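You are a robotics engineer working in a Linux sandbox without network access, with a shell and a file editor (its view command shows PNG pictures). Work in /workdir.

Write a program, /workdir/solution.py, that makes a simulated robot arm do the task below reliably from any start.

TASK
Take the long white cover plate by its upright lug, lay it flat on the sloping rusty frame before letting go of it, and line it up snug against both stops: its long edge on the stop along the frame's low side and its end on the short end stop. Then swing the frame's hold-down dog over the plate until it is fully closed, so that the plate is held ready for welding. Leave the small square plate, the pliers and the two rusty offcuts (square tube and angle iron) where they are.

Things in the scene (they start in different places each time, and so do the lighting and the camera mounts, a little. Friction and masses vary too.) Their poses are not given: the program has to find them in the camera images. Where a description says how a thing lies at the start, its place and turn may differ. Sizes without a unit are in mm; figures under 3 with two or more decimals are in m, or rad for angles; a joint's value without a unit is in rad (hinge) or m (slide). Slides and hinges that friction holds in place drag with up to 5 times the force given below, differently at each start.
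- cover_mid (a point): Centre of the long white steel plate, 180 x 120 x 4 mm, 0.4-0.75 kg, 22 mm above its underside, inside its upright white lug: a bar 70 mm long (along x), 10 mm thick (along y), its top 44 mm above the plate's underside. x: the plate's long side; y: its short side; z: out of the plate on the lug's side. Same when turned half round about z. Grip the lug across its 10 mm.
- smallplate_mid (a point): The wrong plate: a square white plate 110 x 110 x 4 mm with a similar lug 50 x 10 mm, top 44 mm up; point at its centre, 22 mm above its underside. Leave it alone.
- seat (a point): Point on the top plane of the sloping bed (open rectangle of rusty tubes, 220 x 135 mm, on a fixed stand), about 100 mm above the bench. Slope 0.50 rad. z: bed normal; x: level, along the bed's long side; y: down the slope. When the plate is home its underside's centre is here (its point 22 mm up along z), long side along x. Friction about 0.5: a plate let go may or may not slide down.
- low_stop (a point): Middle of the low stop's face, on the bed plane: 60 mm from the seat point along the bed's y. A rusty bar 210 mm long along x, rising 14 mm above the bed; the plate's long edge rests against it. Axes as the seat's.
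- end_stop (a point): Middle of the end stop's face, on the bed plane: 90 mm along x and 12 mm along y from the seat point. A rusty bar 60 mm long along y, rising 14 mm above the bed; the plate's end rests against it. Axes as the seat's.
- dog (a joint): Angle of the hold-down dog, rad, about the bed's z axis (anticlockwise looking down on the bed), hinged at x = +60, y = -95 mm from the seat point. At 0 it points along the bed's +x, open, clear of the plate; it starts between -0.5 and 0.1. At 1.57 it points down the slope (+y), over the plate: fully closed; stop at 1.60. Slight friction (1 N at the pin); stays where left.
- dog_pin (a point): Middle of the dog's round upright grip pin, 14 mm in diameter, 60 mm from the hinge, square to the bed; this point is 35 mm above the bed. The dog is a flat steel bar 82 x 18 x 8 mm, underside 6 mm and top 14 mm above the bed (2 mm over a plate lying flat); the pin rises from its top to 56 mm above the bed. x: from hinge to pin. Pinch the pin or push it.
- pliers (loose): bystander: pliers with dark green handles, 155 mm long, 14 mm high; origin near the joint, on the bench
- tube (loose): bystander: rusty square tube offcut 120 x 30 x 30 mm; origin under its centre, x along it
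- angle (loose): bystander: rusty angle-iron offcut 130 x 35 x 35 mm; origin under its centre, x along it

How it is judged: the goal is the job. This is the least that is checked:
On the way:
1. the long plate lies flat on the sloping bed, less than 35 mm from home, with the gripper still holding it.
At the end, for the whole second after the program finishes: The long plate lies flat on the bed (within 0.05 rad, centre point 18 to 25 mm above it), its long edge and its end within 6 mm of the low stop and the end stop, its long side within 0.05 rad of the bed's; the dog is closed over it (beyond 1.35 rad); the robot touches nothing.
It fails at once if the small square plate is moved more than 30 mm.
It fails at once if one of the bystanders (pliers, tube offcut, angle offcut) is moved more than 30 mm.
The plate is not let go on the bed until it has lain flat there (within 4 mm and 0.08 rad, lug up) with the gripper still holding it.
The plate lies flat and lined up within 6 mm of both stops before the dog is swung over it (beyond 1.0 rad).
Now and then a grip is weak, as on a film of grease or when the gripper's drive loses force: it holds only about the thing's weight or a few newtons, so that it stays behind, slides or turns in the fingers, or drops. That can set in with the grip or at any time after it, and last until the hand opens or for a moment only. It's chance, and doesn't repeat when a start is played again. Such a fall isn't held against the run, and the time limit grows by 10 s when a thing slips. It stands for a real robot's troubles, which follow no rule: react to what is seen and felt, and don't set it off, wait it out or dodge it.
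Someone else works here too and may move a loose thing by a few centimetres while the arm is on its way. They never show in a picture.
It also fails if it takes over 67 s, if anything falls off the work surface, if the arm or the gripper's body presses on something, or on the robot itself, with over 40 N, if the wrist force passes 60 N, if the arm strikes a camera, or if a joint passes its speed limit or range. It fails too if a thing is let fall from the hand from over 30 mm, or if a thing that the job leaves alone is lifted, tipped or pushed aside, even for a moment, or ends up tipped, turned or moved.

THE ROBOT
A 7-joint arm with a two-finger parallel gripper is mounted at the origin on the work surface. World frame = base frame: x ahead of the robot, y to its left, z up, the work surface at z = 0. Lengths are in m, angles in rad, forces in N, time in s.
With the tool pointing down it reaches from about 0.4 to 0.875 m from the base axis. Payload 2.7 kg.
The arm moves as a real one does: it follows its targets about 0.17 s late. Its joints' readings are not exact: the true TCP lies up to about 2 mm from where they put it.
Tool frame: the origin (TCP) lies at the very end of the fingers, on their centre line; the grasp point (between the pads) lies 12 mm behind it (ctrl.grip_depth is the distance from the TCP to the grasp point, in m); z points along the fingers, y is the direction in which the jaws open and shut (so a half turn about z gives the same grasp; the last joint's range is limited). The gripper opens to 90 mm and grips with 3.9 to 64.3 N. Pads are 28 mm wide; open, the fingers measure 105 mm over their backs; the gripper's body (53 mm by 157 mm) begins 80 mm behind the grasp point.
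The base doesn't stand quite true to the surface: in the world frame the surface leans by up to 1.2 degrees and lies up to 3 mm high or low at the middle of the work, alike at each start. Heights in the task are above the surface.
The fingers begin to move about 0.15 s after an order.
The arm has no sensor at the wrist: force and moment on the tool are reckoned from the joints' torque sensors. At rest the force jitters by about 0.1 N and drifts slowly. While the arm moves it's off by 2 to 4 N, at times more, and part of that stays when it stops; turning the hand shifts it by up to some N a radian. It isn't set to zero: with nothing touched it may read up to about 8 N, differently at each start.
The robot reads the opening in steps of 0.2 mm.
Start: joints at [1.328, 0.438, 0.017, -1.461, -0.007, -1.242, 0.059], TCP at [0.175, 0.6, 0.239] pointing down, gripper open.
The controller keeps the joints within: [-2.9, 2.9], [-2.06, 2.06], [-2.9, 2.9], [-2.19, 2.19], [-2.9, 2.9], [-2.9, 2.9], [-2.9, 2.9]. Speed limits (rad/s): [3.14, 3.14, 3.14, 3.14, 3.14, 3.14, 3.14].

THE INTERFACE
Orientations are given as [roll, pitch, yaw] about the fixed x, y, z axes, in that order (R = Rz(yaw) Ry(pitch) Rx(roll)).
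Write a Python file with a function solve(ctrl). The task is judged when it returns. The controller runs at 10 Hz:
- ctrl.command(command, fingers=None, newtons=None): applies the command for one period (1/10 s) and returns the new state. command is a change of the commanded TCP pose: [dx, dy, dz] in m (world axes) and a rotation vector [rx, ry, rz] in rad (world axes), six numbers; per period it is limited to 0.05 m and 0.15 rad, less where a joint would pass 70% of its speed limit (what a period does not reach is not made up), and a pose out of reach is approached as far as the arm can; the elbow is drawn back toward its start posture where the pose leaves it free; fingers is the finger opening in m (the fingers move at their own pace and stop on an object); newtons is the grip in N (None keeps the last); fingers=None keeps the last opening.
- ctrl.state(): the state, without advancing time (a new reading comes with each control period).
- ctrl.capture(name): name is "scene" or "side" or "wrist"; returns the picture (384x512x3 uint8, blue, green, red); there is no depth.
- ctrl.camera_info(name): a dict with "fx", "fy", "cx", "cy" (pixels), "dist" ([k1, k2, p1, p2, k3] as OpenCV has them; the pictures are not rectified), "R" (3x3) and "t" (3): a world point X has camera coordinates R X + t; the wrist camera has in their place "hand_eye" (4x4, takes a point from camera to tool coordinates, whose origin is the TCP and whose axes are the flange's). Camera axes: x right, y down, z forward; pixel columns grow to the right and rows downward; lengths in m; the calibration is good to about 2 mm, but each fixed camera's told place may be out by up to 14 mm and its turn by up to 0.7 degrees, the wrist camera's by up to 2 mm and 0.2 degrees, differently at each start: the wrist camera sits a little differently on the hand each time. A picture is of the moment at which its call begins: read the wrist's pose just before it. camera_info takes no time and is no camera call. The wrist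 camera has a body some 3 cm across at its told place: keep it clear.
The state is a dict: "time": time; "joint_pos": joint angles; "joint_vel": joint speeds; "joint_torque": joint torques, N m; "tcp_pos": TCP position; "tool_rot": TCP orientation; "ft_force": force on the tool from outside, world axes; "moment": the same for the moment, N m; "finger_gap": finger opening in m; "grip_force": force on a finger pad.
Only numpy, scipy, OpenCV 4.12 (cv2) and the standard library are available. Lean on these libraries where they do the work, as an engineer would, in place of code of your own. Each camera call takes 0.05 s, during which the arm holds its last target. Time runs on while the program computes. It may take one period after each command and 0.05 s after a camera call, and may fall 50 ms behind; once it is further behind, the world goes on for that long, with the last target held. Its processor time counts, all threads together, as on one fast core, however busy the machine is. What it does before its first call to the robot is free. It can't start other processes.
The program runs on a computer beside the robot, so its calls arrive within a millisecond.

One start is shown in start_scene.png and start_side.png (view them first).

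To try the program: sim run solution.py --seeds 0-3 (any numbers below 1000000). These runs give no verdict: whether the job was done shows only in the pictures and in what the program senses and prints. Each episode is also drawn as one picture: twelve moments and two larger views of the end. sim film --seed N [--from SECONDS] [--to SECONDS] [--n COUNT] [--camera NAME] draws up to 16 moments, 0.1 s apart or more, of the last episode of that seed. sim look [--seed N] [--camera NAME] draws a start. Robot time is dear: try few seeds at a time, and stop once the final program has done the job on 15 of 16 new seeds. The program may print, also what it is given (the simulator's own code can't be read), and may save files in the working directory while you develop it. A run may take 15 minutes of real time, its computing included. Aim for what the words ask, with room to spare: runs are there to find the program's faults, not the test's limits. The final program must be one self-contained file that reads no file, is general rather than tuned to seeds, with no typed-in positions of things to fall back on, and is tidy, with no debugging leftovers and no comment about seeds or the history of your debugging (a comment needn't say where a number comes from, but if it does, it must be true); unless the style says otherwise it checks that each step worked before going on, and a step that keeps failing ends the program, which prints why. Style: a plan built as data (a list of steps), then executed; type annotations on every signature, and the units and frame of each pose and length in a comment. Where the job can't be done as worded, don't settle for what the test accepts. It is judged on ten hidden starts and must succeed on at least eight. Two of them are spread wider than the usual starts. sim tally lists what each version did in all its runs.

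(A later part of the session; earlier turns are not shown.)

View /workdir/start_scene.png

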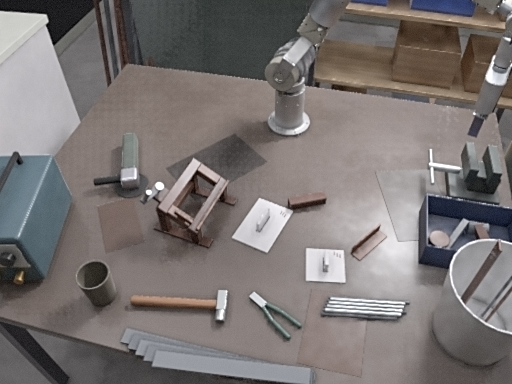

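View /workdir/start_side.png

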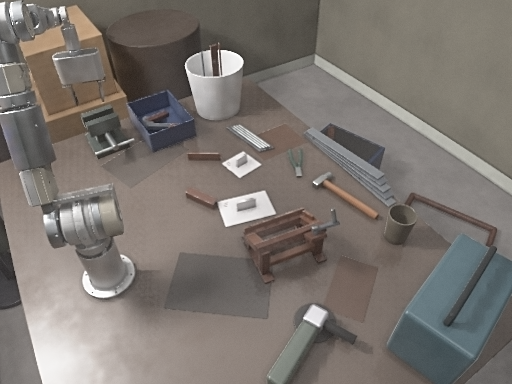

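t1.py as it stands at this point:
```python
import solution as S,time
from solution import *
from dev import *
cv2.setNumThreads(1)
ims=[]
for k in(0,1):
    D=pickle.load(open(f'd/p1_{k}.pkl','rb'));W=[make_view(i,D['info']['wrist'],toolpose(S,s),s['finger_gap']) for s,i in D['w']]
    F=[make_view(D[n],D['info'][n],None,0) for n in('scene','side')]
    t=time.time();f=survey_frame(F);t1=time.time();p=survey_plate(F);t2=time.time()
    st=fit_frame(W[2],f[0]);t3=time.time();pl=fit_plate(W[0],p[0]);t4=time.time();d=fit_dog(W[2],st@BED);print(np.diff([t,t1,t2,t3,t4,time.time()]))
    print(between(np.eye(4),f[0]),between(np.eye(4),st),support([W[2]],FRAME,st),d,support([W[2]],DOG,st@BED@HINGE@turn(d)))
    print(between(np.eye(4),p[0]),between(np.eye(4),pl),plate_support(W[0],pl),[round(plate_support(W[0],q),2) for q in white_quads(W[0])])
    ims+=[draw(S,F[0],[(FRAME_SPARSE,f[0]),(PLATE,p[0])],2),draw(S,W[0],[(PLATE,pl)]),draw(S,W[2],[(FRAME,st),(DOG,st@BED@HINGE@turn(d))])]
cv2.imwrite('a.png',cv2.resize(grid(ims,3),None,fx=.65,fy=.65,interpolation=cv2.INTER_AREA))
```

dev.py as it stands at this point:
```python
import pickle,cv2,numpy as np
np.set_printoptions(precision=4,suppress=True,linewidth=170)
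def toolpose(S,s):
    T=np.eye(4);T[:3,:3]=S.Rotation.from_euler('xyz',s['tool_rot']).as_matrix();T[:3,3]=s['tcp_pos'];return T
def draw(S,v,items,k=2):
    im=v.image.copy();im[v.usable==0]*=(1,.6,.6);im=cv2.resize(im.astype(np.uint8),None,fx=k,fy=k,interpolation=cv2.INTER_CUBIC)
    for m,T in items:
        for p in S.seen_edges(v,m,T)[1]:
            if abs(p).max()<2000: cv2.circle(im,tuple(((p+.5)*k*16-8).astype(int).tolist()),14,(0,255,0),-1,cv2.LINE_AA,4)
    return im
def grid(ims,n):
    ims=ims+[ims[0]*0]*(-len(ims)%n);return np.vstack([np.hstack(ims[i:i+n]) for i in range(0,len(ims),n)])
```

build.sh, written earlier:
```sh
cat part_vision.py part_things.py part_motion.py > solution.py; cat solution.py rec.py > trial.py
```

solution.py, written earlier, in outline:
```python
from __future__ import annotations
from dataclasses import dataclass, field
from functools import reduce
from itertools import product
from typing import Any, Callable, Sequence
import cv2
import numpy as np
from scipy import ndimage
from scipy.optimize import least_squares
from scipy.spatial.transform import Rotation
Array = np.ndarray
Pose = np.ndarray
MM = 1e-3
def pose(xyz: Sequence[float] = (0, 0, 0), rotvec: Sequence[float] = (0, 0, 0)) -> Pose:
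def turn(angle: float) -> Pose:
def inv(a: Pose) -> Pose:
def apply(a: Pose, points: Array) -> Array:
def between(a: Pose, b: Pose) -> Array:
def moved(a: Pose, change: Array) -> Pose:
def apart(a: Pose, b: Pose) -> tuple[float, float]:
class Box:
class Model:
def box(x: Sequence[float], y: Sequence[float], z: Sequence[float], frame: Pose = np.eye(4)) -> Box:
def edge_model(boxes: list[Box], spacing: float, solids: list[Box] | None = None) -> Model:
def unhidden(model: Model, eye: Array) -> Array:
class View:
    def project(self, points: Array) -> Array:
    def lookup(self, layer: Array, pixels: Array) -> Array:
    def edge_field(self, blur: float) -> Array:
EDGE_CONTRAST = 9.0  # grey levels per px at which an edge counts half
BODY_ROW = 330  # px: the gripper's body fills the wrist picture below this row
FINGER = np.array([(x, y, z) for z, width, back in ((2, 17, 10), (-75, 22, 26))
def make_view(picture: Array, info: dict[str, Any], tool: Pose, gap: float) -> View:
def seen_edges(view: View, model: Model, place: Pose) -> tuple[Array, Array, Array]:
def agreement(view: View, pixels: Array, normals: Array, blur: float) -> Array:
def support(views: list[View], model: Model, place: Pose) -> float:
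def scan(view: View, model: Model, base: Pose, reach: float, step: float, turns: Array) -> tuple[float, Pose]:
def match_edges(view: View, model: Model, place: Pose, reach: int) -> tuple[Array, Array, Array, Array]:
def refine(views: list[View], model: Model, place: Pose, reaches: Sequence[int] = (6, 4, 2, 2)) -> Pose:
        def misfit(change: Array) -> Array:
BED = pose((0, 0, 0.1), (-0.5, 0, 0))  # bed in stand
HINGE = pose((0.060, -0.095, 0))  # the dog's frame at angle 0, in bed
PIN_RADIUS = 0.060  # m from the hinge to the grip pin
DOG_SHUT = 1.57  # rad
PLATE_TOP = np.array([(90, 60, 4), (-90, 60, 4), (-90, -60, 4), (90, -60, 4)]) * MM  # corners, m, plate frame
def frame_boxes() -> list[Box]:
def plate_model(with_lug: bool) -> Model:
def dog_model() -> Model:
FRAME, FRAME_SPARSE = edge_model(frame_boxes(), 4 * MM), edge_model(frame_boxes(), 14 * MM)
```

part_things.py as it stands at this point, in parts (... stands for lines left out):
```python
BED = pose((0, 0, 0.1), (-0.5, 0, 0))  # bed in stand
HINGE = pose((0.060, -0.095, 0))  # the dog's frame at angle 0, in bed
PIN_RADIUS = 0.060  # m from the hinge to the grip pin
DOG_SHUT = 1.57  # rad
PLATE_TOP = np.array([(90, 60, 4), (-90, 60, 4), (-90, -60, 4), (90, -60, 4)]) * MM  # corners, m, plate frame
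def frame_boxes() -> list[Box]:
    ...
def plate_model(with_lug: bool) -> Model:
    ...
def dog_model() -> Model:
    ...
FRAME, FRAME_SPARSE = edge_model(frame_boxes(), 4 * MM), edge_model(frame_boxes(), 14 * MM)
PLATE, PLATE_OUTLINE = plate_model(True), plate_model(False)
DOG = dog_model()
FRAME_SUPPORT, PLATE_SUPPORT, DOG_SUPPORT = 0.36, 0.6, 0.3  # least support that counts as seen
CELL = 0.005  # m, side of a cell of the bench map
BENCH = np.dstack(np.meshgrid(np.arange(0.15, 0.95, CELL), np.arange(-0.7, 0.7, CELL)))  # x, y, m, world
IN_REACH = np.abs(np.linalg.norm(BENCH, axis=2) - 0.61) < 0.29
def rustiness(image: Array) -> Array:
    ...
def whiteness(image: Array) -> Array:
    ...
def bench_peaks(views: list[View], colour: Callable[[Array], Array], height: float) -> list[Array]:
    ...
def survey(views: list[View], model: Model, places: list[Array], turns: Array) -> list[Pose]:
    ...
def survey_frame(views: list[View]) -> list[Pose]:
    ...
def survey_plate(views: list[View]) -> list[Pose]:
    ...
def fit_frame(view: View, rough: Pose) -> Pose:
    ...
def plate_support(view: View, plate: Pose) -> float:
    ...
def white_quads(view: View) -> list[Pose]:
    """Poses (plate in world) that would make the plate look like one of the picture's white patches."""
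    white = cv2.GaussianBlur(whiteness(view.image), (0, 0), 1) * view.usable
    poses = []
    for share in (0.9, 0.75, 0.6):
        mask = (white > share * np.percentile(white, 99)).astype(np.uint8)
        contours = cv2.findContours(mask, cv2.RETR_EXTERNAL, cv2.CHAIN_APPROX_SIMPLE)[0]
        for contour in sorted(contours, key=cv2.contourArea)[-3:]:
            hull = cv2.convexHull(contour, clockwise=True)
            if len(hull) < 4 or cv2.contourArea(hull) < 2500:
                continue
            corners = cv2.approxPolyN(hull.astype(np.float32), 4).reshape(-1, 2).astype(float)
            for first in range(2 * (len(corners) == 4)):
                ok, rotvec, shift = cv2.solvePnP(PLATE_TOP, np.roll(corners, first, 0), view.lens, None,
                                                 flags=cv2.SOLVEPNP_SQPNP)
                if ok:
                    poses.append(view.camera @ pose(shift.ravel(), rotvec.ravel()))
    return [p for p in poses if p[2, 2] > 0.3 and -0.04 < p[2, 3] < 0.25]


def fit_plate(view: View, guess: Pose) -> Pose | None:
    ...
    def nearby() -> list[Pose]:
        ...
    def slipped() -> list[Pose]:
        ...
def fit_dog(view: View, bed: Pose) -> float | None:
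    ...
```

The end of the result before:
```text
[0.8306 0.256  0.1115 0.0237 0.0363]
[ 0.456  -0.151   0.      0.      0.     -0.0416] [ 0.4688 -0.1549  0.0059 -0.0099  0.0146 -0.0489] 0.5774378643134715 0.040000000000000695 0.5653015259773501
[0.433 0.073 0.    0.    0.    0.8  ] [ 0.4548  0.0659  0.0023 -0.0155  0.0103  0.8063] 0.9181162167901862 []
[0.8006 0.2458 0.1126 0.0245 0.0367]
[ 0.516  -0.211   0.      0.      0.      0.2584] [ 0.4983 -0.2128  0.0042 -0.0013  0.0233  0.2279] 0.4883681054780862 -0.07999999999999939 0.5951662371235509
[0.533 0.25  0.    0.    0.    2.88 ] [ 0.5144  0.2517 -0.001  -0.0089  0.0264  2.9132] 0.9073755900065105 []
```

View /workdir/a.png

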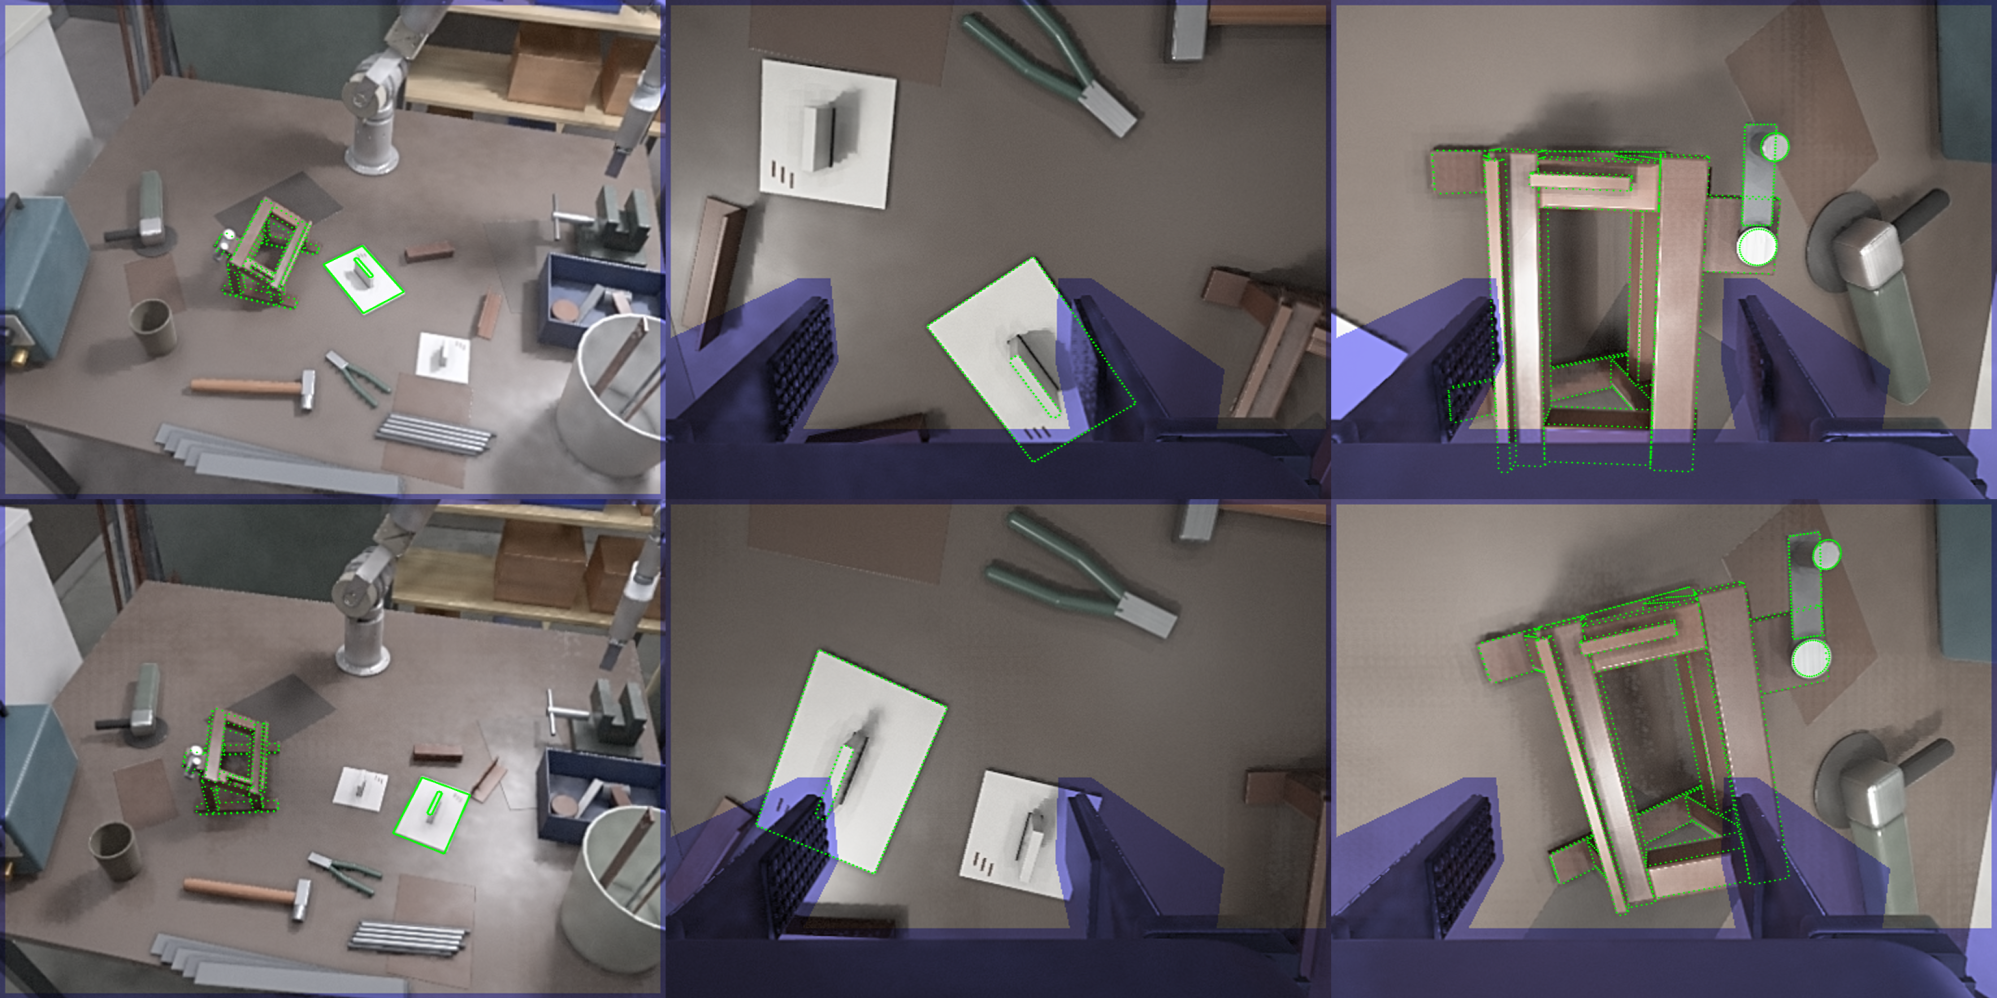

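```bash
cd /workdir; python3 - <<'E'
s=open('part_things.py').read()
s=s.replace("cv2.convexHull(contour, clockwise=True)","cv2.convexHull(contour)")
s=s.replace("""reshape(-1, 2).astype(float)
""","""reshape(-1, 2)
            corners = corners[::-1 if cv2.contourArea(corners, oriented=True) > 0 else 1].astype(float)
""")
open('part_things.py','w').write(s)
E
sh build.sh; python3 t1.py; sim run trial.py --seeds 0-1
```

```text
[0.8483 0.2544 0.1228 0.0243 0.0373]
[ 0.456  -0.151   0.      0.      0.     -0.0416] [ 0.4688 -0.1549  0.0059 -0.0099  0.0146 -0.0489] 0.5774378643134715 0.040000000000000695 0.5653015259773501
[0.433 0.073 0.    0.    0.    0.8  ] [ 0.4548  0.0659  0.0023 -0.0155  0.0103  0.8063] 0.9181162167901862 [0.0, 0.0, 0.0, 0.0, 0.0, 0.0, 0.0]
[0.8332 0.2554 0.1188 0.0258 0.0368]
[ 0.516  -0.211   0.      0.      0.      0.2584] [ 0.4983 -0.2128  0.0042 -0.0013  0.0233  0.2279] 0.4883681054780862 -0.07999999999999939 0.5951662371235509
[0.533 0.25  0.    0.    0.    2.88 ] [ 0.5144  0.2517 -0.001  -0.0089  0.0264  2.9132] 0.9073755900065105 [0.39, 0.54, 0.33, 0.51, 0.24, 0.54]
seed 0: ran (37.53 s, 2.03 s of it while the program computed)
  peaks (forces smoothed over 0.04 s; joint_speed as a share of its limit): {'wrist_N': 23.4, 'joint_speed': 0.37}
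  printed:
      10.4 grip_plate inbed [-23.3, 242.0, 15.3, 452.1, -218.6, 838.5] grip [0, 2, 1, 7, -6, -1] gf 60
      11.7 lift_plate inbed [-25.0, 194.2, 101.2, 453.9, -217.4, 839.6] grip [0, 2, 1, 6, -6, -1] gf 60
      14.5 carry_plate inbed [-7.3, -8.7, 37.9, 10.0, 4.8, -2.0] grip [0, 2, 5, -6, -14, -2] gf 60
      17.1 lay_flat inbed [-5.5, -6.0, 0.4, -23.4, -7.7, 1.7] grip [0, 2, 5, 17, -10, -2] gf 60
      21.5 line_up inbed [-0.3, -0.0, -2.3, -26.1, 3.8, -2.3] grip [0, 3, 8, 20, -21, 2] gf 60
      23.6 check_plate inbed [-0.7, -0.4, -0.6, 5.0, -3.0, -1.2] grip [15, 1, 141, -7, 1, 3] gf 0
      27.0 pinch_pin dog 0.02
      35.5 check_dog dog 1.60
      35.6 check_plate inbed [-0.9, -0.4, -0.7, 4.5, -2.8, -0.9] grip [16, 1, 142, -2, 1, -3] gf 0
    Done: the plate is home and the dog is shut at 1.60 rad.
    d/r_21398068.pkl
seed 1: ran (38.81 s, 2.01 s of it while the program computed)
  peaks (forces smoothed over 0.04 s; joint_speed as a share of its limit): {'wrist_N': 22.66, 'joint_speed': 0.35}
  printed:
      10.8 grip_plate inbed [122.0, 445.1, 125.0, 486.7, 102.1, -449.8] grip [0, 1, 0, 12, -4, 0] gf 60
      12.2 lift_plate inbed [120.4, 395.6, 215.0, 491.0, 101.5, -450.2] grip [0, 0, 0, 9, -5, -1] gf 60
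      15.2 carry_plate inbed [-6.0, -7.4, 41.9, 2.7, -7.7, -1.0] grip [0, 0, 0, 7, -1, -1] gf 60
      17.9 lay_flat inbed [-6.3, -7.4, -0.1, -24.6, -5.9, 2.9] grip [0, 0, -1, 30, 2, -1] gf 60
      22.3 line_up inbed [0.6, 0.6, -1.1, 20.9, -4.7, -1.5] grip [-1, 1, 0, -15, 9, 3] gf 60
      25.2 check_plate inbed [-0.1, 0.0, -0.9, -1.8, -4.7, -2.1] grip [16, 0, 141, 2, 4, 2] gf 0
      28.6 pinch_pin dog -0.06
      37.4 check_dog dog 1.60
      37.4 check_plate inbed [0.0, -0.0, -0.8, -2.4, -4.9, -1.9] grip [16, -1, 142, 3, 3, -2] gf 0
    Done: the plate is home and the dog is shut at 1.60 rad.
    d/r_21398220.pkl
seed 0 drawn, picture: /workdir/pics/film_6_0.png
seed 1 drawn, picture: /workdir/pics/film_6_1.png
2 run
```

View /workdir/pics/film_6_0.png

```bash
cd /workdir; cat > show.py <<'E'
import sys, solution as S
from solution import *
from dev import *
L=pickle.load(open(sys.argv[1],'rb'))
ims=[]
for n,st,im,cur in L['caps']:
    im=im.copy();cv2.putText(im,f"{st['time']:.1f} {cur}",(5,375),0,.6,(0,255,255),1);ims.append(im)
a=int(sys.argv[2]) if len(sys.argv)>2 else 0
cv2.imwrite('a.png',grid(ims[a:a+16],4))
E
cat > frc.py <<'E'
import sys, solution as S
from solution import *
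from dev import *
np.set_printoptions(precision=1)
L=pickle.load(open(sys.argv[1],'rb'));bed=L['steps'][1][3]@BED;Rb=bed[:3,:3];tgt=L['caps'][0][1]['tcp_pos'].copy();f0=None
for c,st,cur in L['cmds']:
    tgt+=c[:3]
    if float(sys.argv[2])<=st['time']<=float(sys.argv[3]):
        if f0 is None:f0=st['ft_force'];m0=st['moment']
        print(f"{st['time']:.1f} {cur:12}",apply(inv(bed),tgt)*1e3,apply(inv(bed),st['tcp_pos'])*1e3,'F',(st['ft_force']-f0)@Rb,'M',np.round((st['moment']-m0)@Rb,2).tolist(),f"{st['finger_gap']*1e3:.1f} {st['grip_force']:.0f}")
E
python3 show.py d/r_21398068.pkl 2; python3 frc.py d/r_21398068.pkl 15.3 22.3; python3 frc.py d/r_21398068.pkl 26 33
```

View /workdir/a.png

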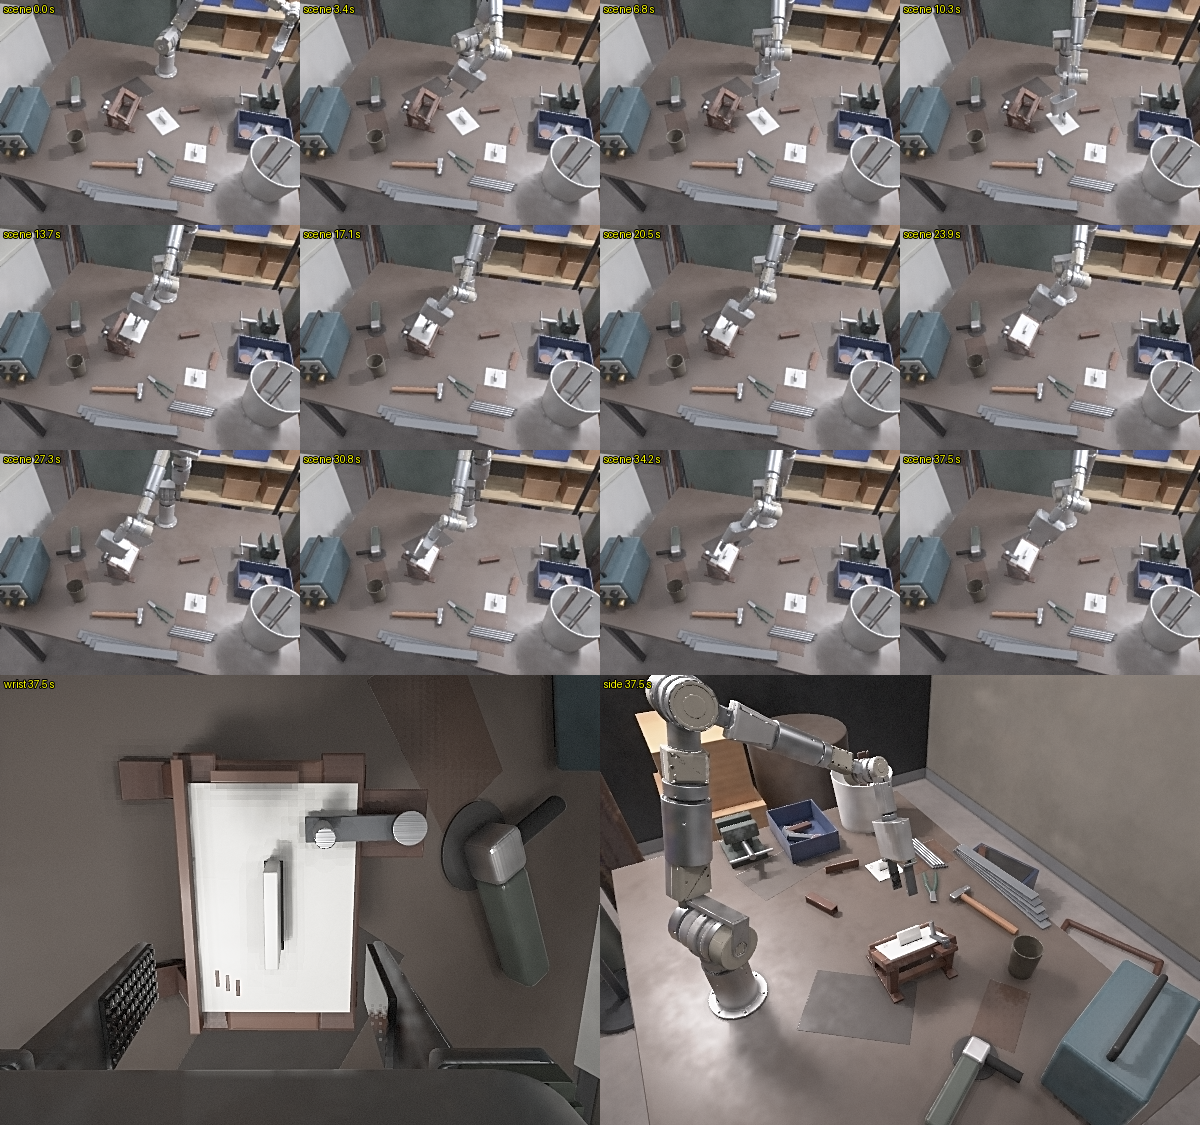

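```text
15.4 lay_flat     [-6.5 -4.6 21.5] [-6.6 -4.3 26.9] F [0. 0. 0.] M [0.0, 0.0, 0.0] 9.8 60
15.5 lay_flat     [-6.5 -4.6 21. ] [-6.6 -4.3 23.9] F [-0.3  0.5  1.4] M [0.14, 0.01, 0.02] 9.8 60
15.6 lay_flat     [-6.5 -4.6 21. ] [-6.5 -4.4 22.5] F [2.  0.3 0.4] M [0.06, -0.34, -0.08] 9.8 60
15.7 lay_flat     [-6.5 -4.6 21. ] [-6.4 -4.8 22.1] F [2.9 1.3 1.2] M [0.27, -0.49, -0.1] 9.8 60
15.8 lay_flat     [-6.5 -4.6 20.1] [-6.5 -5.2 21.8] F [1.5 1.3 1. ] M [0.26, -0.26, -0.04] 9.8 60
15.9 lay_flat     [-6.5 -4.6 19.2] [-6.4 -5.3 21.5] F [1.3 2.6 1.5] M [0.52, -0.22, -0.0] 9.8 60
16.0 lay_flat     [-6.5 -4.6 18.3] [-6.2 -4.7 20.8] F [1.8 1.3 1.6] M [0.29, -0.32, -0.05] 9.8 60
16.1 lay_flat     [-6.5 -4.6 17.4] [-6.3 -4.6 19.8] F [0.5 1.3 1.5] M [0.28, -0.1, 0.0] 9.8 60
16.2 lay_flat     [-6.5 -4.6 16.5] [-6.4 -4.6 18.8] F [1.  0.6 2.3] M [0.19, -0.19, -0.03] 9.8 60
16.3 lay_flat     [-6.5 -4.6 15.6] [-6.4 -4.6 17.9] F [-0.2  0.3  2.3] M [0.16, 0.01, 0.02] 9.8 60
16.4 lay_flat     [-6.5 -4.6 14.7] [-6.4 -4.6 17. ] F [0.8 0.7 1.3] M [0.19, -0.16, -0.03] 9.8 60
16.5 lay_flat     [-6.5 -4.6 13.8] [-6.4 -4.7 16.1] F [1.9 1.1 1. ] M [0.22, -0.34, -0.06] 9.8 60
16.6 lay_flat     [-6.5 -4.6 12.9] [-6.3 -4.6 15.3] F [0.2 1.9 3.7] M [0.3, -0.25, -0.01] 9.8 60
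16.7 lay_flat     [-6.5 -4.6 12. ] [-5.6 -4.6 14.9] F [-1.5  1.3 10.7] M [0.13, -0.16, -0.03] 9.8 60
16.8 lay_flat     [-6.5 -4.6 15.4] [-5.4 -4.5 14.9] F [-1.6  0.7 13.4] M [-0.01, -0.11, -0.06] 9.8 60
16.9 lay_flat     [-6.5 -4.6 15.4] [-5.3 -4.4 14.9] F [ 0.3 -0.4  9.1] M [-0.21, -0.43, -0.08] 9.8 60
17.0 lay_flat     [-6.5 -4.6 15.4] [-5.2 -4.1 14.9] F [ 1.  -0.4  6.1] M [-0.17, -0.58, -0.1] 9.8 60
17.1 lay_flat     [-6.5 -4.6 15.4] [-5.3 -3.8 15. ] F [ 1.7 -0.1  5.4] M [-0.09, -0.67, -0.06] 9.8 60
17.3 line_up      [-6.5 -3.7 15.4] [-5.8 -3.5 15.1] F [2.3 0.2 4.9] M [-0.05, -0.85, -0.06] 9.8 60
17.4 line_up      [-6.5 -2.8 15.4] [-6.1 -3.4 15.1] F [ 2.4 -0.6  4.8] M [-0.19, -0.9, -0.09] 9.8 60
17.5 line_up      [-6.5 -1.9 15.4] [-6.3 -3.1 15.2] F [ 1.5 -1.5  3.5] M [-0.39, -0.72, -0.09] 9.8 60
17.6 line_up      [-6.5 -1.  15.4] [-6.5 -2.9 15.5] F [ 0.8 -0.   0.2] M [-0.16, -0.3, -0.02] 9.8 60
17.7 line_up      [-6.5 -0.1 15.4] [-6.8 -2.5 15.5] F [0.4 0.1 0.9] M [-0.13, -0.28, -0.01] 9.8 60
17.8 line_up      [-6.5  0.8 15.4] [-7.  -2.  15.4] F [0.3 0.5 3.6] M [-0.01, -0.32, -0.02] 9.8 60
17.9 line_up      [-6.5  1.7 15.4] [-7.1 -1.3 15.5] F [0.9 0.8 2.2] M [-0.01, -0.36, -0.06] 9.8 60
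18.0 line_up      [-6.5  2.6 15.4] [-7.3 -0.  15.7] F [ 1.7 -0.8  1.6] M [-0.12, -0.34, -0.09] 9.8 60
18.1 line_up      [-6.5  3.5 15.4] [-7.3  1.3 16. ] F [2.1 0.4 1.7] M [0.15, -0.37, -0.09] 9.8 60
18.2 line_up      [-6.5  4.4 15.4] [-6.8  2.3 16.5] F [ 1.3  0.9 -0.1] M [0.15, -0.2, -0.04] 9.8 60
18.3 line_up      [-6.5  5.3 15.4] [-6.5  2.9 16.9] F [ 0.9 -2.2 -0.5] M [-0.56, -0.1, -0.05] 9.8 60
18.4 line_up      [-6.5  6.2 15.4] [-6.4  3.  17.1] F [ 0.5 -4.9 -0.5] M [-1.16, 0.0, -0.01] 9.8 60
18.5 line_up      [-6.5  7.1 15.4] [-6.4  3.  17.3] F [ 1.3 -7.  -0.8] M [-1.62, -0.18, 0.04] 9.8 60
18.6 line_up      [-6.5  2.8 15.4] [-6.4  3.  17.4] F [ 1.2 -7.1 -0.4] M [-1.63, -0.17, 0.08] 9.8 60
18.7 line_up      [-6.5  2.8 15.4] [-6.3  3.  17.4] F [ 0.4 -5.9 -0.1] M [-1.36, -0.02, 0.08] 9.8 60
18.8 line_up      [-6.5  2.8 15.4] [-6.3  3.  17.4] F [ 0.9 -6.7 -0.1] M [-1.56, -0.12, -0.13] 9.8 60
18.9 line_up      [-6.5  2.8 15.4] [-6.3  3.1 17.5] F [ 1.1 -7.6 -0.8] M [-1.79, -0.15, -0.26] 9.8 60
19.0 line_up      [-5.6  2.8 15.4] [-6.3  3.1 17.5] F [ 1.3 -8.1 -1.1] M [-1.91, -0.18, -0.32] 9.8 60
19.1 line_up      [-4.7  2.8 15.4] [-6.3  3.  17.5] F [ 1.8 -8.5  0.8] M [-1.87, -0.33, -0.35] 9.8 60
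19.2 line_up      [-3.8  2.8 15.4] [-6.3  3.  17.3] F [ 1.7 -7.8  1.6] M [-1.73, -0.34, -0.35] 9.8 60
19.3 line_up      [-2.9  2.8 15.4] [-6.4  3.  17. ] F [ 2.4 -7.3  1.5] M [-1.65, -0.49, -0.37] 9.8 60
19.4 line_up      [-2.   2.8 15.4] [-6.6  3.  16.8] F [ 1.7 -7.1  0.7] M [-1.65, -0.36, -0.35] 9.8 60
19.5 line_up      [-1.1  2.8 15.4] [-6.6  3.  16.7] F [ 0.6 -5.7  0.5] M [-1.35, -0.09, -0.38] 9.8 60
19.6 line_up      [-0.2  2.8 15.4] [-6.3  3.  16.8] F [ 1.  -4.7  1.2] M [-1.13, -0.1, -0.41] 9.8 60
19.7 line_up      [ 0.7  2.8 15.4] [-5.5  3.  16.7] F [-0.2 -5.7  2.1] M [-1.26, 0.08, -0.38] 9.8 60
19.8 line_up      [ 1.6  2.8 15.4] [-4.6  3.  16.7] F [-0.2 -5.8  1.4] M [-1.31, 0.11, -0.37] 9.8 60
19.9 line_up      [ 2.5  2.8 15.4] [-3.7  3.  16.7] F [-0.8 -5.2  0.8] M [-1.24, 0.21, -0.33] 9.8 60
20.0 line_up      [ 3.4  2.8 15.4] [-2.9  3.  16.7] F [-0.6 -6.   1.6] M [-1.34, 0.14, -0.36] 9.8 60
20.1 line_up      [ 4.3  2.8 15.4] [-2.   3.  16.7] F [-0.6 -4.1  1.7] M [-1.02, 0.16, -0.32] 9.8 60
20.2 line_up      [ 4.3  2.8 15.4] [-1.2  3.  16.7] F [-0.5 -5.4  1.3] M [-1.28, 0.16, -0.32] 9.8 60
20.3 line_up      [ 4.3  2.8 15.4] [-0.8  3.  16.6] F [-0.9 -6.   0.5] M [-1.42, 0.23, -0.3] 9.8 60
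20.4 line_up      [-0.8  2.8 15.4] [-0.8  3.  16.6] F [-0.6 -6.   0.5] M [-1.41, 0.16, -0.33] 9.8 60
20.5 line_up      [-0.8  2.8 15.4] [-0.6  2.9 16.6] F [ 1.3 -2.8 -0.1] M [-0.73, -0.16, -0.32] 9.8 60
20.6 line_up      [-0.8  2.8 15.4] [-1.   2.9 16.4] F [ 2.1 -1.2  1.2] M [-0.28, -0.41, -0.26] 9.8 60
20.7 line_up      [-0.8  2.8 15.4] [-1.2  2.9 16.1] F [ 2.  -3.7  1. ] M [-0.87, -0.37, -0.38] 9.8 60
20.8 line_up      [-0.8  2.8 14.5] [-1.2  3.  15.9] F [ 1.4 -4.8  2. ] M [-1.1, -0.28, -0.41] 9.8 60
20.9 line_up      [-0.8  2.8 13.6] [-1.2  3.  15.7] F [ 0.1 -5.9  3. ] M [-1.27, -0.14, -0.4] 9.8 60
21.0 line_up      [-0.8  2.8 12.7] [-1.1  2.9 15.3] F [-1.6 -6.3  6.4] M [-1.25, -0.07, -0.36] 9.8 60
21.1 line_up      [-0.8  2.8 11.8] [-0.4  2.9 14.9] F [-3.5 -6.7 13.1] M [-1.35, 0.07, -0.35] 9.8 60
21.2 line_up      [-0.8  2.8 14.9] [-0.2  2.9 14.9] F [-4.2 -7.4 16.4] M [-1.53, 0.24, -0.37] 9.8 60
21.3 line_up      [-0.8  2.8 14.9] [-0.1  2.9 15.2] F [ 0.1 -6.3  3.8] M [-1.38, -0.27, -0.34] 9.8 60
21.4 line_up      [-0.8  2.8 14.9] [-0.1  3.  15.4] F [ 0.2 -6.4  1.6] M [-1.48, -0.07, -0.3] 9.8 60
21.5 line_up      [-0.8  2.8 14.9] [-0.1  3.  15.4] F [-0.4 -6.1  1.6] M [-1.45, 0.06, -0.25] 9.8 60
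21.6 release_plate [-0.8  2.8 14.9] [-0.1  3.  15.3] F [-0.6 -6.3  1.2] M [-1.51, 0.12, -0.21] 9.8 60
21.7 release_plate [-0.8  2.8 14.9] [ 0.3  3.7 15.5] F [ 1.4 -0.1  5. ] M [-0.1, -0.23, -0.03] 12.4 0
21.8 release_plate [-0.8  2.8 14.9] [ 0.7  5.  16. ] F [ 1.5 -1.2  5.7] M [-0.25, -0.27, -0.04] 22.8 0
21.9 release_plate [-0.8  2.8 14.9] [ 0.8  5.  16.2] F [ 1.1 -1.9  5.6] M [-0.37, -0.21, -0.06] 34.7 0
22.0 release_plate [-0.8  2.8 14.9] [ 0.8  4.8 16.3] F [ 0.9 -1.1  5.3] M [-0.25, -0.15, -0.02] 39.4 0
22.1 release_plate [-0.8  2.8 14.9] [ 0.3  3.7 16.2] F [ 1.1 -1.   3.9] M [-0.29, -0.19, -0.04] 40.0 0
22.2 release_plate [-0.8  2.8 14.9] [-0.   3.1 16.1] F [ 0.7 -0.5  4.4] M [-0.18, -0.15, -0.02] 40.0 0
26.0 pinch_pin    [120.  -93.8  29.2] [120.2 -93.9  39.4] F [0. 0. 0.] M [0.0, 0.0, 0.0] 45.1 0
26.1 pinch_pin    [120.  -93.8  26.6] [120.  -93.9  33.4] F [-0.1 -0.9 -1.7] M [-0.23, 0.02, -0.02] 45.1 0
26.2 pinch_pin    [120.  -93.8  26. ] [120.  -93.9  29.5] F [-0.9  0.1 -1.8] M [-0.05, 0.17, 0.04] 45.1 0
26.3 pinch_pin    [120.  -93.8  26. ] [120.  -93.9  27.7] F [-1.  -0.3 -1.7] M [-0.14, 0.2, 0.04] 45.1 0
26.4 pinch_pin    [120.  -93.8  26. ] [120.2 -93.9  27.2] F [-1.4 -1.2 -1.6] M [-0.3, 0.26, 0.04] 45.1 0
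26.5 pinch_pin    [120.  -93.8  26. ] [120.2 -93.8  27. ] F [-1.3 -1.  -1.3] M [-0.23, 0.24, 0.05] 45.1 0
26.6 pinch_pin    [120.  -93.8  26. ] [120.2 -93.7  26.8] F [-1.4 -1.1 -2.1] M [-0.3, 0.27, 0.05] 42.4 0
26.7 pinch_pin    [120.  -93.8  26. ] [120.2 -93.6  26.6] F [-1.2 -1.1 -2.1] M [-0.3, 0.23, 0.03] 32.0 0
26.8 pinch_pin    [120.  -93.8  26. ] [120.2 -93.5  26.4] F [-0.7 -1.7 -1.9] M [-0.39, 0.15, -0.0] 20.2 0
26.9 pinch_pin    [120.  -93.8  26. ] [120.4 -92.9  26.4] F [-1.4 -0.2 -0.4] M [-0.17, 0.3, 0.01] 13.9 10
27.0 pinch_pin    [120.  -93.8  26. ] [120.4 -92.9  26.3] F [-2.6  0.3  3.1] M [-0.03, 0.54, -0.0] 13.9 10
27.1 swing_dog    [120.  -93.5  26. ] [120.5 -92.9  26.2] F [-5.2  0.1  5.2] M [-0.08, 1.1, -0.01] 13.9 10
27.2 swing_dog    [119.9 -92.2  26. ] [120.5 -92.9  26.1] F [-6.5 -0.5 10.7] M [-0.2, 1.36, -0.05] 13.9 10
27.3 swing_dog    [119.6 -89.6  26. ] [120.6 -92.4  26. ] F [-7.1 -1.1 13.8] M [-0.32, 1.5, -0.05] 13.9 10
27.4 swing_dog    [119.2 -86.1  26. ] [120.5 -90.6  26. ] F [-6.9 -2.3 14.7] M [-0.46, 1.41, -0.07] 13.9 10
27.5 swing_dog    [118.5 -82.3  26. ] [120.4 -87.8  26. ] F [-6.7 -2.2 13.6] M [-0.48, 1.35, -0.06] 13.9 10
27.6 swing_dog    [117.6 -78.6  26. ] [120.  -84.4  26. ] F [-6.5 -1.1 11.4] M [-0.41, 1.31, -0.04] 13.9 10
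27.7 swing_dog    [116.4 -74.9  26. ] [119.4 -80.7  26. ] F [-5.5 -1.5 10.8] M [-0.48, 1.1, -0.07] 13.9 10
27.8 swing_dog    [115.  -71.4  26. ] [118.6 -77.   26. ] F [-5.1  0.5 11.5] M [-0.11, 0.99, -0.08] 13.9 10
27.9 swing_dog    [113.4 -67.9  26. ] [117.5 -73.3  26. ] F [-5.9 -1.2 10.4] M [-0.4, 1.08, -0.02] 13.9 10
28.0 swing_dog    [111.5 -64.5  26. ] [116.1 -69.7  25.9] F [-4.6 -1.1 10.6] M [-0.36, 0.85, -0.03] 13.9 10
28.1 swing_dog    [109.4 -61.2  26. ] [114.6 -66.2  25.9] F [-3.1  0.6  8.9] M [-0.11, 0.51, -0.06] 13.9 10
28.2 swing_dog    [107.2 -58.1  26. ] [112.7 -62.7  25.9] F [-1.7  0.6  7.3] M [-0.11, 0.21, -0.06] 13.9 10
28.3 swing_dog    [104.7 -55.2  26. ] [110.6 -59.3  25.9] F [0.6 0.2 7.1] M [-0.13, -0.22, -0.07] 13.9 10
28.4 swing_dog    [102.  -52.4  26. ] [108.3 -56.1  25.9] F [0.2 1.5 4.7] M [0.07, -0.28, 0.01] 13.9 10
28.5 swing_dog    [ 99.2 -49.8  26. ] [105.7 -52.9  25.9] F [0.8 1.8 4. ] M [0.13, -0.4, 0.03] 13.9 10
28.6 swing_dog    [ 96.2 -47.3  26. ] [103.1 -50.1  25.9] F [1.6 3.  5. ] M [0.41, -0.55, -0.01] 13.9 10
28.7 swing_dog    [ 93.1 -45.1  26. ] [100.2 -47.4  25.8] F [-0.2  3.9  4. ] M [0.52, -0.26, 0.07] 13.9 10
28.8 swing_dog    [ 89.8 -43.1  26. ] [ 97.2 -44.9  25.8] F [-0.2  4.3  3.2] M [0.61, -0.31, 0.06] 13.9 10
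28.9 swing_dog    [ 86.4 -41.3  26. ] [ 94.  -42.6  25.8] F [0.7 2.6 3.4] M [0.34, -0.47, 0.1] 13.9 10
29.0 swing_dog    [ 82.9 -39.7  26. ] [ 90.7 -40.6  25.7] F [-0.9  4.2  2.9] M [0.64, -0.21, 0.13] 13.9 10
29.1 swing_dog    [ 79.3 -38.3  26. ] [ 87.3 -38.7  25.7] F [0.5 4.9 3.1] M [0.8, -0.46, 0.06] 13.9 10
29.2 swing_dog    [ 75.6 -37.2  26. ] [ 83.7 -37.1  25.7] F [0.  5.1 1.5] M [0.81, -0.44, 0.1] 13.9 10
29.3 swing_dog    [ 71.9 -36.3  26. ] [ 80.1 -35.7  25.6] F [-0.3  5.6  3.4] M [0.99, -0.31, 0.09] 13.9 10
29.4 swing_dog    [ 68.4 -35.7  26. ] [ 76.4 -34.6  25.6] F [-0.1  6.   2.7] M [1.06, -0.38, 0.08] 13.9 10
29.5 swing_dog    [ 65.8 -35.3  26. ] [ 72.8 -33.7  25.6] F [-2.8  7.7  1.8] M [1.34, 0.04, 0.1] 13.9 10
29.6 swing_dog    [ 64.6 -35.2  26. ] [ 69.8 -33.2  25.6] F [-1.2  6.2  0.6] M [1.08, -0.28, 0.14] 13.9 10
29.7 swing_dog    [ 64.2 -35.2  26. ] [ 68.  -32.9  25.5] F [-1.8  8.5  4.1] M [1.56, -0.11, 0.1] 13.9 10
29.8 swing_dog    [ 64.2 -35.2  26. ] [ 67.3 -32.8  25.5] F [-2.8  8.5  5.9] M [1.56, 0.12, 0.05] 13.9 10
29.9 swing_dog    [ 64.2 -35.2  26. ] [ 67.  -32.8  25.5] F [-4.4  4.9  3.3] M [0.84, 0.42, 0.08] 13.9 10
30.0 swing_dog    [ 64.2 -35.2  26. ] [ 66.5 -32.8  25.6] F [-2.2  7.6 -0. ] M [1.43, -0.01, 0.12] 13.9 10
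30.1 swing_dog    [ 63.3 -35.2  26. ] [ 65.8 -32.8  25.7] F [-0.8  9.7 -3.6] M [1.9, -0.29, 0.2] 13.9 10
30.2 swing_dog    [ 62.4 -35.2  26. ] [ 65.3 -32.7  25.7] F [-0.2 10.4 -5.5] M [2.05, -0.4, 0.21] 13.9 10
30.3 swing_dog    [ 61.5 -35.2  26. ] [ 64.5 -32.7  25.7] F [ 0.3  9.2 -5.3] M [1.81, -0.56, 0.22] 13.9 10
30.4 swing_dog    [ 60.6 -35.2  26. ] [ 63.8 -32.8  25.7] F [ 0.8  8.8 -4.3] M [1.75, -0.63, 0.21] 13.9 10
30.5 swing_dog    [ 59.7 -35.2  26. ] [ 63.1 -32.8  25.7] F [-0.1  8.  -3.1] M [1.58, -0.48, 0.25] 13.9 10
30.6 swing_dog    [ 58.8 -35.2  26. ] [ 62.1 -32.9  25.7] F [-0.4  8.9 -4. ] M [1.75, -0.42, 0.22] 13.9 10
30.7 swing_dog    [ 57.9 -35.2  26. ] [ 61.1 -33.   25.7] F [-1.   8.8 -3.2] M [1.75, -0.26, 0.23] 13.9 10
30.8 swing_dog    [ 57.  -35.2  26. ] [ 60.2 -33.1  25.7] F [-0.2  7.9 -2.7] M [1.59, -0.37, 0.25] 13.9 10
30.9 swing_dog    [ 56.1 -35.2  26. ] [ 59.3 -33.2  25.7] F [ 0.5  8.2 -5.6] M [1.62, -0.57, 0.23] 13.9 10
31.0 swing_dog    [ 55.2 -35.2  26. ] [ 59.3 -33.2  25.8] F [ 3.5  7.9 -9.1] M [1.56, -1.2, 0.23] 13.9 10
31.1 swing_dog    [ 54.3 -35.2  26. ] [ 59.2 -33.2  25.8] F [  6.1   8.  -10.6] M [1.57, -1.65, 0.22] 13.9 10
31.2 swing_dog    [ 59.5 -35.2  26. ] [ 59.2 -33.2  25.9] F [  8.4   8.5 -13.9] M [1.64, -2.09, 0.19] 13.9 10
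31.3 swing_dog    [ 59.5 -35.2  26. ] [ 59.2 -33.2  25.9] F [ 10.3   8.7 -16.1] M [1.68, -2.45, 0.17] 13.9 10
31.4 swing_dog    [ 59.5 -35.2  26. ] [ 59.2 -33.3  26.2] F [  8.7  10.5 -19.2] M [2.03, -2.12, 0.12] 13.9 10
31.5 swing_dog    [ 59.5 -35.2  26. ] [ 59.2 -33.4  26.4] F [  7.8  11.  -18.7] M [2.12, -1.95, 0.13] 13.9 10
31.6 leave_pin    [ 59.5 -35.2  26. ] [ 59.2 -33.4  26.4] F [  7.7  10.7 -18.5] M [2.07, -1.95, 0.13] 13.9 10
31.7 leave_pin    [ 59.5 -35.2  26. ] [ 58.3 -34.4  26.7] F [-4.7  3.5 -0.9] M [0.67, 0.62, 0.14] 16.3 0
31.8 leave_pin    [ 57.  -35.2  28.4] [ 56.5 -36.3  26.5] F [-4.8  5.  -0.8] M [0.94, 0.59, 0.06] 26.7 0
31.9 leave_pin    [ 57.  -35.2  28.4] [ 56.2 -36.1  27.4] F [-4.8  4.8 -1.7] M [0.88, 0.55, 0.08] 33.9 0
32.0 leave_pin    [ 54.9 -36.7  29.1] [ 56.2 -35.5  28.3] F [-5.1  4.9 -0.9] M [0.9, 0.64, 0.09] 34.9 0
32.1 leave_pin    [ 54.9 -36.7  29.1] [ 55.6 -35.7  28.6] F [-5.2  4.3 -1.4] M [0.79, 0.64, 0.11] 34.9 0
32.2 leave_pin    [ 54.3 -36.4  30.3] [ 55.1 -36.   28.7] F [-6.2  4.7 -1.6] M [0.86, 0.81, 0.11] 35.1 0
32.3 leave_pin    [ 54.3 -36.4  30.3] [ 54.7 -35.8  29. ] F [-6.4  4.7 -1.2] M [0.87, 0.83, 0.1] 35.1 0
32.4 leave_pin    [ 53.2 -36.4  30.8] [ 54.3 -35.7  29.6] F [-5.7  5.2 -2.4] M [0.93, 0.69, 0.08] 35.1 0
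32.5 leave_pin    [ 53.2 -36.4  32.3] [ 54.2 -36.   30.9] F [-5.8  4.2 -2.7] M [0.75, 0.69, 0.13] 35.1 0
32.6 leave_pin    [ 53.2 -36.4  38.1] [ 53.4 -36.3  32.4] F [-6.1  2.9 -2.2] M [0.55, 0.78, 0.19] 35.1 0
32.7 leave_pin    [ 53.2 -36.4  49.8] [ 52.  -36.3  36. ] F [-5.4  5.4 -1.3] M [1.0, 0.7, 0.06] 35.1 0
32.8 leave_pin    [ 53.2 -36.4  65.8] [ 52.  -36.9  44.7] F [-7.5  5.1 -1.9] M [0.92, 1.04, 0.12] 35.1 0
32.9 leave_pin    [ 53.2 -36.4  81.8] [ 52.3 -38.5  58. ] F [-6.8  4.2 -2. ] M [0.78, 0.9, 0.14] 35.1 0
```

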